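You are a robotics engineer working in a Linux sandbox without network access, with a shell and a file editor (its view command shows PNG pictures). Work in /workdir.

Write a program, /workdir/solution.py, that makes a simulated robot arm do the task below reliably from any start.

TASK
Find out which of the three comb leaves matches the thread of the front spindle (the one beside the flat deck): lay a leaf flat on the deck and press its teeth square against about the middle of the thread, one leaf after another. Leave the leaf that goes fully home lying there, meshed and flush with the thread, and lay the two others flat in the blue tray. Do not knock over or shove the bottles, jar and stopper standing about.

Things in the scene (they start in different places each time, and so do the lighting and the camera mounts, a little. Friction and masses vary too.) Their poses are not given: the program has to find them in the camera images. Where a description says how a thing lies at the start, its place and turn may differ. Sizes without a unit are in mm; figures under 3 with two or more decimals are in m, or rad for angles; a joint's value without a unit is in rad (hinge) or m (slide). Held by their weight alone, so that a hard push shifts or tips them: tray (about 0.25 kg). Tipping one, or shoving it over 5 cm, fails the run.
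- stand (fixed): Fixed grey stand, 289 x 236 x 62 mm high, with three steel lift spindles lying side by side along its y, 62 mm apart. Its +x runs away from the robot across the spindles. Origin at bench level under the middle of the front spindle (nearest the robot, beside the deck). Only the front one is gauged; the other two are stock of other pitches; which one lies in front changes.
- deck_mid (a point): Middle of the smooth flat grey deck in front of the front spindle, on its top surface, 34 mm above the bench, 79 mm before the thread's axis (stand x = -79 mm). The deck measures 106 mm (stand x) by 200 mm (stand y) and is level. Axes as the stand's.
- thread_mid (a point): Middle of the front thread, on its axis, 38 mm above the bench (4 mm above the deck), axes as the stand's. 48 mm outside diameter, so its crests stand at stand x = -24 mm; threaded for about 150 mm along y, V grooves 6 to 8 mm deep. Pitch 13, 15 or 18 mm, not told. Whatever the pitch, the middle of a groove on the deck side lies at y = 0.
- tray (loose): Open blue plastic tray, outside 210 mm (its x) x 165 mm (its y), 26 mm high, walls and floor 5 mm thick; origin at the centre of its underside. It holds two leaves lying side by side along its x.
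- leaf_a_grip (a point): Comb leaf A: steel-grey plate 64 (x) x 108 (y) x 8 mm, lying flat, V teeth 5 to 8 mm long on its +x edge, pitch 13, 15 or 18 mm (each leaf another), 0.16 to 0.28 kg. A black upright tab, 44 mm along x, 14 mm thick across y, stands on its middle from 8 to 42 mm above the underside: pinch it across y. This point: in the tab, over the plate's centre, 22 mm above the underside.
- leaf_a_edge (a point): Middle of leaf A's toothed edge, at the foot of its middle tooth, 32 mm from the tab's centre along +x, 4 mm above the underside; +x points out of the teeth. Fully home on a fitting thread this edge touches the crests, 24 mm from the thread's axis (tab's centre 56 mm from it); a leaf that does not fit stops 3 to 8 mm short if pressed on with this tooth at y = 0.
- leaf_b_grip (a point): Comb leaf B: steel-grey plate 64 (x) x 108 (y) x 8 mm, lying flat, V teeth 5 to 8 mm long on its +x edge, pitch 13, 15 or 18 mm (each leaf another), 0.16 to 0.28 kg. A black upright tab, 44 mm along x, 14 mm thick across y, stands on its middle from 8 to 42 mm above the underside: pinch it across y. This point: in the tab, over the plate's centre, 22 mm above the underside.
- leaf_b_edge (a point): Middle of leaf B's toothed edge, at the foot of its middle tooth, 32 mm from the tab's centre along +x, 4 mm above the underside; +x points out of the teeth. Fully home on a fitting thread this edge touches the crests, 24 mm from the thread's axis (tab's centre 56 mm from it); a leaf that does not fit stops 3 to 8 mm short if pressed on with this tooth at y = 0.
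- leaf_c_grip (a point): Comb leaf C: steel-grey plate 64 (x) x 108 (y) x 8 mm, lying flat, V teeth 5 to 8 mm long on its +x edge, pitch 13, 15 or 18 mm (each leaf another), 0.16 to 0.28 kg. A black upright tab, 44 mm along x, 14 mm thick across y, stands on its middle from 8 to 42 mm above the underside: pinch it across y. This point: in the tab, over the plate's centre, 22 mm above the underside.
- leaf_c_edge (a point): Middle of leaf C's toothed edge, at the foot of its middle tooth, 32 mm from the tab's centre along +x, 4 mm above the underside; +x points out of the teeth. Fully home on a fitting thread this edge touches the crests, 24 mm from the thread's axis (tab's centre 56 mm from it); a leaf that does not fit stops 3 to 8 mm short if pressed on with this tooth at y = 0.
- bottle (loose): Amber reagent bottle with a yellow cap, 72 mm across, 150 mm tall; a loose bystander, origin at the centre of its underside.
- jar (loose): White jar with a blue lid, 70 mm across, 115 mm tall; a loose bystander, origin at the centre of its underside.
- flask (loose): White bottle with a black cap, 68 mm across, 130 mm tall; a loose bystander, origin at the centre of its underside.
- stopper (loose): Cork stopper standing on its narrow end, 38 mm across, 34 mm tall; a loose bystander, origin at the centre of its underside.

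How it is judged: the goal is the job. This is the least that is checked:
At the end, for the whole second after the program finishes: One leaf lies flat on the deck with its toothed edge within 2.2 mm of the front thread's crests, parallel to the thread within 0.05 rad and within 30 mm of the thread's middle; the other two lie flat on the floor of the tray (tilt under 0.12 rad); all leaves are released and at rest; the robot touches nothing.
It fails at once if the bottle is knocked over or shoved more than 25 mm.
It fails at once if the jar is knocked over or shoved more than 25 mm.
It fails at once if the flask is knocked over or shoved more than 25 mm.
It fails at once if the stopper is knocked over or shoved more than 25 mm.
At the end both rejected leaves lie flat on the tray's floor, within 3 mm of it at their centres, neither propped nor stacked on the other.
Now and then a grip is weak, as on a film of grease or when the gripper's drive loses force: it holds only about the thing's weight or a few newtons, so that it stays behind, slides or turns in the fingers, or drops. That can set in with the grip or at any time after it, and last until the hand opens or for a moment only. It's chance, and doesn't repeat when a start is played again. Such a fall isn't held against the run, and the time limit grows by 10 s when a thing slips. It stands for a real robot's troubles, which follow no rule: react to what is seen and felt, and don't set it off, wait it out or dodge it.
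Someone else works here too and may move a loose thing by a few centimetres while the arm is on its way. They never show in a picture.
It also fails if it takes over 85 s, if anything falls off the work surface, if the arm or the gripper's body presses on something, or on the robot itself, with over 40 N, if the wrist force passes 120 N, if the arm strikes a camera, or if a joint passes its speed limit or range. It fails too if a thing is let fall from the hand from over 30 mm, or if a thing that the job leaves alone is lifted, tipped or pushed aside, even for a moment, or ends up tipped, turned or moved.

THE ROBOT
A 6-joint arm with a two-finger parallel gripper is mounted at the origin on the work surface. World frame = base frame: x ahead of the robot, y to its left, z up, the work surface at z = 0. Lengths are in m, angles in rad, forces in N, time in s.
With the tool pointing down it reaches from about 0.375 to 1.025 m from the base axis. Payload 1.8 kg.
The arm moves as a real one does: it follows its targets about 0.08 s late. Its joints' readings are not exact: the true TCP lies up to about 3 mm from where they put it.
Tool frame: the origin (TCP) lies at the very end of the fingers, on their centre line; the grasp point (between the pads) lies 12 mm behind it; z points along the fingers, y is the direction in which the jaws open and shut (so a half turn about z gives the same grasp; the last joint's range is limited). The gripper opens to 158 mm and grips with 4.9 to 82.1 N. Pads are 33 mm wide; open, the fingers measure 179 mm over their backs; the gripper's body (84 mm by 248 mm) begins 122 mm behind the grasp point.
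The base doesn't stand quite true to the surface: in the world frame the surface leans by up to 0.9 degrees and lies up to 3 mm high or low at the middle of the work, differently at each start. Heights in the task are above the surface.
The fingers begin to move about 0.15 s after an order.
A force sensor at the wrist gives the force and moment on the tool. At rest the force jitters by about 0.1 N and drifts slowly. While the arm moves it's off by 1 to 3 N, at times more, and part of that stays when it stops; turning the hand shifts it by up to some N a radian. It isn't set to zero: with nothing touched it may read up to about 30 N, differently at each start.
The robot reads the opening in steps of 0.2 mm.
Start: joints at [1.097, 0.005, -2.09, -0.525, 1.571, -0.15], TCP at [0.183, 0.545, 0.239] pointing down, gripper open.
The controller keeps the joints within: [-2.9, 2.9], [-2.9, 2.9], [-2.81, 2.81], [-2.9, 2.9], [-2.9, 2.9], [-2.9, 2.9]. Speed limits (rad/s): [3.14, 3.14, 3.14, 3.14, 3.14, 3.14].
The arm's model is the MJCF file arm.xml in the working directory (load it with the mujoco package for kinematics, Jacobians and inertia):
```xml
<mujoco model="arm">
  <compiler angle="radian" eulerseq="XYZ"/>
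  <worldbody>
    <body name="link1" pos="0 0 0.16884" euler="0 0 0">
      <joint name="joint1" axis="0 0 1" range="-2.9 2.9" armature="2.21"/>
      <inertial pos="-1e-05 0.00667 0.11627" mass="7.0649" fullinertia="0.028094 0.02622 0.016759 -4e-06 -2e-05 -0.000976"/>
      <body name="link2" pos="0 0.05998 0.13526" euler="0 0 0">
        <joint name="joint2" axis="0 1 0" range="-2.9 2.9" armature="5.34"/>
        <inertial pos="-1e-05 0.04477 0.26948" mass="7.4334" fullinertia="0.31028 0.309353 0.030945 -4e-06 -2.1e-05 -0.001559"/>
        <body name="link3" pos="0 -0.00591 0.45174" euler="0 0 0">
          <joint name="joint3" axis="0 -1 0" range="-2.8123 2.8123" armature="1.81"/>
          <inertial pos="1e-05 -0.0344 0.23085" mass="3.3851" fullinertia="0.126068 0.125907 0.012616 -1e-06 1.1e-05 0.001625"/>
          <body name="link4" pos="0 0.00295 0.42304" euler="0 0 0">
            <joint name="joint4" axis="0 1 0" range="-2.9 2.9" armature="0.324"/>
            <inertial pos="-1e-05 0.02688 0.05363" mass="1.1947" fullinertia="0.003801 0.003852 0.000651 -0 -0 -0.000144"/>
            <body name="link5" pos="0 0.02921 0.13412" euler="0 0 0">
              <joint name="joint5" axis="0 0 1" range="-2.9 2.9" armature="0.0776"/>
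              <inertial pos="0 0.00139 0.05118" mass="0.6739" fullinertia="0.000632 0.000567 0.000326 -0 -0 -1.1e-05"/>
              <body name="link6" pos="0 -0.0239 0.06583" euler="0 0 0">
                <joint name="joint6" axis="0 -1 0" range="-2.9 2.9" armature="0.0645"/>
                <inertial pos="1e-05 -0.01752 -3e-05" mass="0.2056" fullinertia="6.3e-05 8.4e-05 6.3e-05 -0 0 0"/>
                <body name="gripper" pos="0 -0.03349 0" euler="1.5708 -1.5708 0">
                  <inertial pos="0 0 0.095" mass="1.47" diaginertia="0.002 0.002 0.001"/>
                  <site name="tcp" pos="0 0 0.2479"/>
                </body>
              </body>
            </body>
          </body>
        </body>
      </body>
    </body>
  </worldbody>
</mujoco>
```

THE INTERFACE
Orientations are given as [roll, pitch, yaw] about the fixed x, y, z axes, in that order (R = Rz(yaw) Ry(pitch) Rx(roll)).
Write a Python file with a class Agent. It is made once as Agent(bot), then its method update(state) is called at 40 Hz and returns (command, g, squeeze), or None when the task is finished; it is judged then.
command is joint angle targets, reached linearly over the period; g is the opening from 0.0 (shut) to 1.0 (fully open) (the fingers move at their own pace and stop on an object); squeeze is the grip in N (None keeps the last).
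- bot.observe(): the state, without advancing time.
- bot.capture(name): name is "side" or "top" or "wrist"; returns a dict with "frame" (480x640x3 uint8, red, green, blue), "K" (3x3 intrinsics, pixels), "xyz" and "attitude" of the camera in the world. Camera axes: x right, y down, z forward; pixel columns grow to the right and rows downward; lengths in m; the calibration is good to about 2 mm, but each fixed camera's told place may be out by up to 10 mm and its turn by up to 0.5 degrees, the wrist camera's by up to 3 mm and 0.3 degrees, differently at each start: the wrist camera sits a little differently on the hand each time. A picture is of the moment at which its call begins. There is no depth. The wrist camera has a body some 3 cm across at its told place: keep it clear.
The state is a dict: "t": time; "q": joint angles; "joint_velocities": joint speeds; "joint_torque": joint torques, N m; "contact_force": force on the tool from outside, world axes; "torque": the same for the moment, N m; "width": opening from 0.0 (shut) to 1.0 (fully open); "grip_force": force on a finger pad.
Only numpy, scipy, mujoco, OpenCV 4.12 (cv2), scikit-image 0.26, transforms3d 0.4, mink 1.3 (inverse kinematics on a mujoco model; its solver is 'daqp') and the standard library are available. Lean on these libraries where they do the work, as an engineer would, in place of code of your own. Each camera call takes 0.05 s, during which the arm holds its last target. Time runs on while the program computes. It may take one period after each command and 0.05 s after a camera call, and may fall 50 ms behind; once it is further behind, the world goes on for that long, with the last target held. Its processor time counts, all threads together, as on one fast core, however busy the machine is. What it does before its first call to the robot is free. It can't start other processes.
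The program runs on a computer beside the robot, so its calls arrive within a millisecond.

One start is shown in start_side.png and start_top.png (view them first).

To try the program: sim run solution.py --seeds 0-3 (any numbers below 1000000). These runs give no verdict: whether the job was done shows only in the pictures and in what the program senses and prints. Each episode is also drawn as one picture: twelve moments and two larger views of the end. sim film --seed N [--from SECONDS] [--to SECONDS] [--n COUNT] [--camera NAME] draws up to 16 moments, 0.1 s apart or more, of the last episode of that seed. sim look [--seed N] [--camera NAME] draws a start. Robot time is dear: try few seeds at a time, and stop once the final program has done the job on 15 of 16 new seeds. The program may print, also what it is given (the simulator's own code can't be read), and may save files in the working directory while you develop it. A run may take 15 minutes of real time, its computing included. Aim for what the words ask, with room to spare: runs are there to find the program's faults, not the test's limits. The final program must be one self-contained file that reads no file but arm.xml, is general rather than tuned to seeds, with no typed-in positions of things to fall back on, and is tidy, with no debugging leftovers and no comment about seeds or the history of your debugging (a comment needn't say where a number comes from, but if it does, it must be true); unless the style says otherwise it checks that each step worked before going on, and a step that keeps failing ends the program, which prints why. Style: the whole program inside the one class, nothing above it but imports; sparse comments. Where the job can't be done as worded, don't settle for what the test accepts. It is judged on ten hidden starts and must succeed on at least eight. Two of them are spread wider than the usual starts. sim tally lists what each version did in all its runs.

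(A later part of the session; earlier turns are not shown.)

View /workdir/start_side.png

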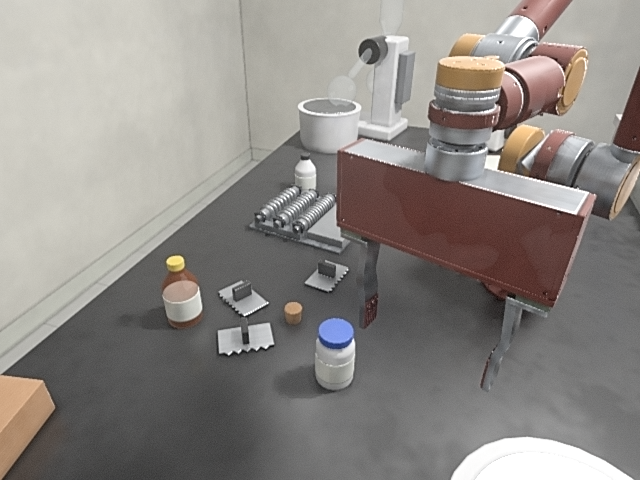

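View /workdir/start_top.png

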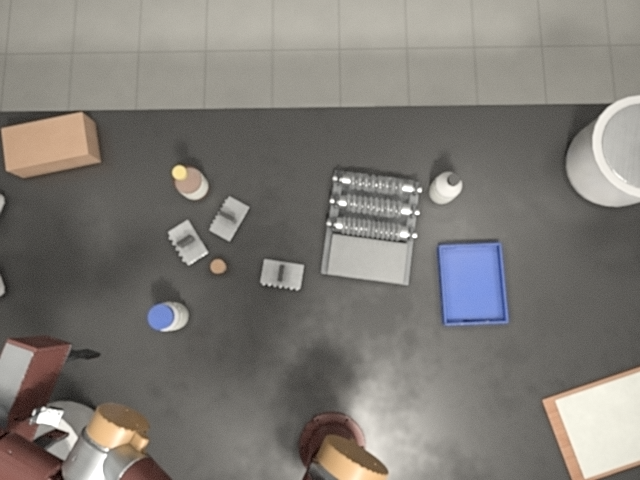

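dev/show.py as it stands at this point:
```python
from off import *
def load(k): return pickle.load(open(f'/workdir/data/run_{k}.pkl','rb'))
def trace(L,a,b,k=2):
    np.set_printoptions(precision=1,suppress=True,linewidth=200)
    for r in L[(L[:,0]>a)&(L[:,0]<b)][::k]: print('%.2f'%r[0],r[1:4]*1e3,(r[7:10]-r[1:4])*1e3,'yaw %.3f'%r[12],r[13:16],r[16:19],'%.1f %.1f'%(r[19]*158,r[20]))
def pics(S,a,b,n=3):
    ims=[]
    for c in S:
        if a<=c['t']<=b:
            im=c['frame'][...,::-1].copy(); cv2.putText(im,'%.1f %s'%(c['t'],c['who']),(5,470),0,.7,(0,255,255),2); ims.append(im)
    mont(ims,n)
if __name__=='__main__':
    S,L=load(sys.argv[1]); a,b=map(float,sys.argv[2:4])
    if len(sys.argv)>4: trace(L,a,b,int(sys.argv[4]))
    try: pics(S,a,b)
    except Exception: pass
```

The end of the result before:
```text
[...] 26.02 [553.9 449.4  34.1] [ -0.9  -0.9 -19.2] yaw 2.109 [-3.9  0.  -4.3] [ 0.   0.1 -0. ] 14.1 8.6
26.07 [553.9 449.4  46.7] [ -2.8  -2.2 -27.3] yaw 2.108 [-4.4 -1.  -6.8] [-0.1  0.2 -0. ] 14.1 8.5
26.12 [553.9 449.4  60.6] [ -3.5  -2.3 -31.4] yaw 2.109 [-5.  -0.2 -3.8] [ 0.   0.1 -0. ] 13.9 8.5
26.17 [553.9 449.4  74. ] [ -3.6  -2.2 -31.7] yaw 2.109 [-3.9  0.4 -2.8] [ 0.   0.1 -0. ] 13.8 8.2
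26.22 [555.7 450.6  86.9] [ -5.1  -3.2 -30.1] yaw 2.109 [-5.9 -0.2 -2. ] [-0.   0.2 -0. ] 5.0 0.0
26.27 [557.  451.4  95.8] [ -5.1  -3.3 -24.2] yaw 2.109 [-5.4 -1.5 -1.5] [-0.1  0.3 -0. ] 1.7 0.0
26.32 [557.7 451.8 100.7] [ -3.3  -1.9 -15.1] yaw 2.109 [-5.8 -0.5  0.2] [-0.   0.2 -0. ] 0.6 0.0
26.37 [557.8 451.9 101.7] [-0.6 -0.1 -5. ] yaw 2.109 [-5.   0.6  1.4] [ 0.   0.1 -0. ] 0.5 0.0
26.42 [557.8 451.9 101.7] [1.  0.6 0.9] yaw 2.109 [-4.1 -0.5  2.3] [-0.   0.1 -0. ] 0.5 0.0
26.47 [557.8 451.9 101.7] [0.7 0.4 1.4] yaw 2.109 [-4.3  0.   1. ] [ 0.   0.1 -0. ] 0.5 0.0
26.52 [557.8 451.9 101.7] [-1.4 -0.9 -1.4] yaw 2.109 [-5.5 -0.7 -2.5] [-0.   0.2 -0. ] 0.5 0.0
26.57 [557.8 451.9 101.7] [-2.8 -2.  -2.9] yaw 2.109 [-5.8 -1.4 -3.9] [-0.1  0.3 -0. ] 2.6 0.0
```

```bash
cd /workdir; cat > dev/t4.py <<'E'
from show import *
ims=[]
for k in sys.argv[1:]:
    S,L=load(k); print(k)
    for c in S:
        if c['who'] not in('pick','lift','gauge'): continue
        A=Agent(Bot(c)); v=A.look()
        g=A.compose(v.hand,c['held']) if c['held'] is not None else None
        pitch=min(c['leaves'],key=lambda p:np.linalg.norm(c['leaves'][p][:2]-v.hand[:2])) if c['who']=='pick' else pitch
        if g is None: g=c['leaves'][pitch]
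        p,s=A.fit_leaf(v,pitch,g,(8,5,3,2,2)); p2,s2=A.fit(v,A.combs[pitch],g,(8,5,3,2,2)); 
        px=A.project(v,p,np.array([[.02,.04,.008]]))[0].astype(int)
        print('  %.1f'%c['t'],c['who'],pitch,'z %.1f %.1f'%(p[2]*1e3,p2[2]*1e3),'inhand',np.round(A.relative(v.hand,p)[:3]*1e3,1),np.round(A.relative(v.hand,p2)[:3]*1e3,1),'%.2f'%s,v.frame[np.clip(px[1],0,479),np.clip(px[0],0,639)])
E
python dev/t4.py 381183 212652 175359
```

```text
381183
  3.9 pick 18 z -1.3 -0.3 inhand [  1.7  -0.8 -99.1] [  2.1  -0.8 -98.1] 0.96 [204 200 206]
  5.3 pick 18 z -2.0 -1.5 inhand [ -0.3   0.4 -15.4] [ -0.1   0.4 -15. ] 0.91 [214 209 216]
  5.7 pick 18 z -2.0 -1.0 inhand [ -0.6  -0.4 -15.6] [ -0.3  -0.3 -14.6] 0.94 [209 204 210]
  6.5 lift 18 z 81.3 82.0 inhand [ -1.   -0.4 -15.8] [ -0.7  -0.4 -15.2] 0.91 [202 197 203]
  8.0 gauge 18 z 73.7 72.2 inhand [ -0.3  -0.5 -16.3] [ -1.1  -0.7 -17.7] 0.68 [200 195 201]
  8.8 gauge 18 z 41.1 40.3 inhand [ -0.4  -0.5 -16.4] [ -0.8  -0.5 -17.3] 0.84 [201 196 202]
  12.8 lift 18 z 82.6 82.7 inhand [ -1.2  -0.9 -16.6] [ -1.1  -0.9 -16.5] 0.72 [181 176 182]
  19.4 pick 15 z -3.8 -2.2 inhand [   1.4   -3.9 -105. ] [   1.7   -3.8 -103.4] 0.93 [212 207 214]
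  20.7 pick 15 z -3.5 -3.3 inhand [ -0.5  -0.6 -15. ] [ -0.5  -0.6 -14.8] 0.90 [157 153 158]
  21.2 pick 15 z -3.6 -2.8 inhand [ -0.7  -0.5 -14.9] [ -0.3  -0.4 -14.1] 0.94 [207 202 208]
  22.0 lift 15 z 81.7 82.2 inhand [ -1.1  -0.4 -15.3] [ -0.9  -0.4 -14.8] 0.88 [203 198 204]
  23.9 gauge 15 z 73.1 71.9 inhand [ -0.6  -0.6 -15.5] [ -1.1  -0.6 -16.7] 0.71 [213 208 214]
  24.7 gauge 15 z 41.2 40.3 inhand [ -0.3  -0.5 -15.4] [ -0.8  -0.5 -16.3] 0.88 [213 208 214]
  28.6 lift 15 z 82.8 83.3 inhand [ -1.3  -0.8 -16.2] [ -1.1  -0.8 -15.7] 0.71 [210 205 212]
  36.1 pick 13 z 0.8 0.1 inhand [  2.6  -1.6 -99.3] [   2.3   -1.6 -100.1] 0.95 [166 162 167]
  37.4 pick 13 z -1.3 -1.9 inhand [ -0.9  -0.4 -28. ] [ -1.1  -0.4 -28.6] 0.91 [149 145 150]
  37.8 pick 13 z -3.0 -1.2 inhand [ -1.9  -0.4 -29.4] [ -1.2  -0.4 -27.6] 0.93 [154 150 155]
  38.6 lift 13 z 67.5 68.5 inhand [ -1.8  -0.4 -29.1] [ -1.3  -0.4 -28. ] 0.92 [149 145 149]
  41.0 gauge 13 z 71.4 71.2 inhand [ -2.4  -0.5 -31.6] [ -2.4  -0.5 -31.8] 0.70 [188 183 190]
  41.8 gauge 13 z 41.0 41.0 inhand [ -2.1  -0.4 -31.5] [ -2.1  -0.4 -31.6] 0.88 [199 194 200]
212652
  4.5 pick 13 z 0.9 1.5 inhand [  0.9   1.3 -97.4] [  1.    1.3 -96.8] 0.92 [205 200 203]
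  5.9 pick 13 z -0.8 0.2 inhand [ -0.7  -0.1 -16.5] [ -0.4  -0.1 -15.5] 0.91 [202 196 200]
  6.3 pick 13 z -1.0 0.4 inhand [ -0.9  -0.3 -16.8] [ -0.3  -0.3 -15.4] 0.95 [202 197 201]
  8.1 pick 13 z 1.1 1.5 inhand [  1.6  -1.7 -98.7] [  1.6  -1.7 -98.4] 0.93 [202 197 201]
  9.4 pick 13 z -0.1 0.0 inhand [ -0.3  -0.1 -15.9] [ -0.2  -0.1 -15.8] 0.92 [199 194 198]
  9.9 pick 13 z -0.6 0.5 inhand [ -0.7  -0.2 -16.7] [ -0.2  -0.2 -15.7] 0.94 [204 199 202]
  10.7 lift 13 z 80.6 81.4 inhand [ -0.7  -0.1 -16.8] [ -0.4  -0.1 -16.1] 0.94 [198 193 196]
  12.7 gauge 13 z 72.8 69.6 inhand [  0.1  -0.3 -16.4] [ -1.5  -0.4 -19.6] 0.68 [196 190 194]
  13.5 gauge 13 z 38.6 37.1 inhand [ -0.2  -0.3 -16.8] [ -0.9  -0.4 -18.3] 0.86 [202 197 200]
  17.4 lift 13 z 82.3 79.4 inhand [ -0.   -0.2 -17. ] [ -1.7  -0.4 -19.9] 0.67 [195 189 193]
  26.0 pick 15 z -2.6 2.6 inhand [   1.4    3.2 -103.5] [  2.4   3.3 -98.3] 0.97 [243 237 241]
  27.3 pick 15 z -1.7 0.3 inhand [ -0.4   1.7 -13.9] [  0.6   1.9 -12. ] 0.91 [255 254 255]
  27.8 pick 15 z -0.9 0.2 inhand [ -0.4  -0.5 -12.8] [  0.1  -0.5 -11.7] 0.96 [255 254 255]
  28.6 lift 15 z 83.5 84.3 inhand [ -1.   -0.6 -13.1] [ -0.6  -0.5 -12.3] 0.92 [255 255 255]
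  31.3 gauge 15 z 73.6 70.5 inhand [  0.7  -0.5 -11.3] [ -0.9  -0.6 -14.4] 0.63 [194 188 192]
  32.1 gauge 15 z 37.7 36.7 inhand [  0.1  -0.6 -12.3] [ -0.4  -0.6 -13.4] 0.85 [199 194 197]
  38.3 pick 18 z 2.0 3.6 inhand [  1.7  -2.1 -98.9] [  2.1  -2.1 -97.3] 0.94 [210 205 208]
  39.7 pick 18 z 1.8 2.2 inhand [  0.    0.1 -15. ] [  0.1   0.1 -14.6] 0.92 [205 200 203]
  40.1 pick 18 z 1.4 1.9 inhand [  0.1  -0.4 -15.2] [  0.3  -0.4 -14.7] 0.95 [207 201 205]
  40.9 lift 18 z 81.5 81.9 inhand [  0.1  -0.4 -15.3] [  0.3  -0.5 -14.9] 0.95 [207 202 205]
175359
  5.1 pick 18 z -1.5 1.6 inhand [   2.7   -3.1 -101.4] [  3.5  -3.  -98.3] 0.97 [230 226 235]
  6.5 pick 18 z -1.0 0.2 inhand [  0.1  -0.3 -14.2] [  0.5  -0.2 -13. ] 0.91 [226 222 231]
  6.9 pick 18 z -1.2 0.0 inhand [ -0.1  -0.7 -14.4] [  0.4  -0.7 -13.2] 0.95 [230 226 235]
  7.7 lift 18 z 82.5 83.4 inhand [ -0.1  -0.8 -14.6] [  0.3  -0.7 -13.8] 0.94 [221 216 226]
  10.1 gauge 18 z 74.5 72.2 inhand [ -0.1  -0.9 -14.6] [ -1.1  -1.  -16.8] 0.77 [189 185 194]
  10.9 gauge 18 z 42.4 40.8 inhand [  0.1  -0.8 -14. ] [ -0.7  -0.9 -15.7] 0.90 [187 182 191]
  14.8 lift 18 z 83.8 82.6 inhand [ -0.6  -0.9 -15.6] [ -1.2  -1.  -16.9] 0.78 [190 185 194]
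  24.0 pick 15 z -0.8 1.8 inhand [   3.7   -0.4 -101.7] [  4.3  -0.3 -99.1] 0.93 [227 222 232]
  25.3 pick 15 z -0.8 -0.3 inhand [  0.2   0.  -14.8] [  0.3   0.1 -14.4] 0.91 [225 221 231]
  25.8 pick 15 z -0.8 0.0 inhand [  0.2  -0.3 -14.8] [  0.6  -0.3 -14. ] 0.96 [229 224 234]
  27.5 pick 15 z 0.3 1.7 inhand [ -0.    1.3 -99.9] [  0.3   1.3 -98.5] 0.93 [229 224 234]
  28.9 pick 15 z -0.4 -0.1 inhand [ -0.2  -0.  -15.5] [ -0.1  -0.  -15.2] 0.91 [224 219 229]
  29.3 pick 15 z -0.7 -0.1 inhand [ -0.4  -0.4 -15.6] [ -0.1  -0.3 -14.9] 0.96 [230 225 235]
  30.1 lift 15 z 81.1 81.4 inhand [ -0.4  -0.3 -15.5] [ -0.3  -0.3 -15.3] 0.95 [227 223 232]
  32.5 gauge 15 z 71.7 69.8 inhand [ -0.8  -0.8 -17.6] [ -1.8  -0.9 -19.4] 0.81 [204 200 209]
  33.3 gauge 15 z 42.2 41.2 inhand [ -0.8  -0.7 -17.4] [ -1.3  -0.8 -18.4] 0.91 [201 197 206]
  37.3 lift 15 z 81.3 79.7 inhand [ -1.1  -0.8 -18.1] [ -2.   -0.9 -19.7] 0.78 [201 197 206]
  44.2 pick 13 z -1.3 1.4 inhand [   1.9    4.  -101.9] [  2.4   4.1 -99.2] 0.95 [234 229 239]
  45.5 pick 13 z -1.0 0.0 inhand [ -0.9   3.6 -14.5] [ -0.6   3.7 -13.5] 0.91 [220 215 225]
  46.0 pick 13 z -0.8 -0.3 inhand [ -1.2  -0.5 -14.2] [ -1.   -0.5 -13.6] 0.95 [219 215 225]
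  46.8 lift 13 z 82.7 83.2 inhand [ -1.4  -0.5 -14.8] [ -1.2  -0.5 -14.3] 0.94 [218 213 223]
  49.1 gauge 13 z 73.4 71.7 inhand [ -1.7  -0.8 -15.3] [ -2.5  -0.9 -17. ] 0.82 [202 198 207]
  49.9 gauge 13 z 42.4 41.3 inhand [ -1.5  -0.7 -14.8] [ -2.1  -0.8 -15.9] 0.91 [199 194 203]
```

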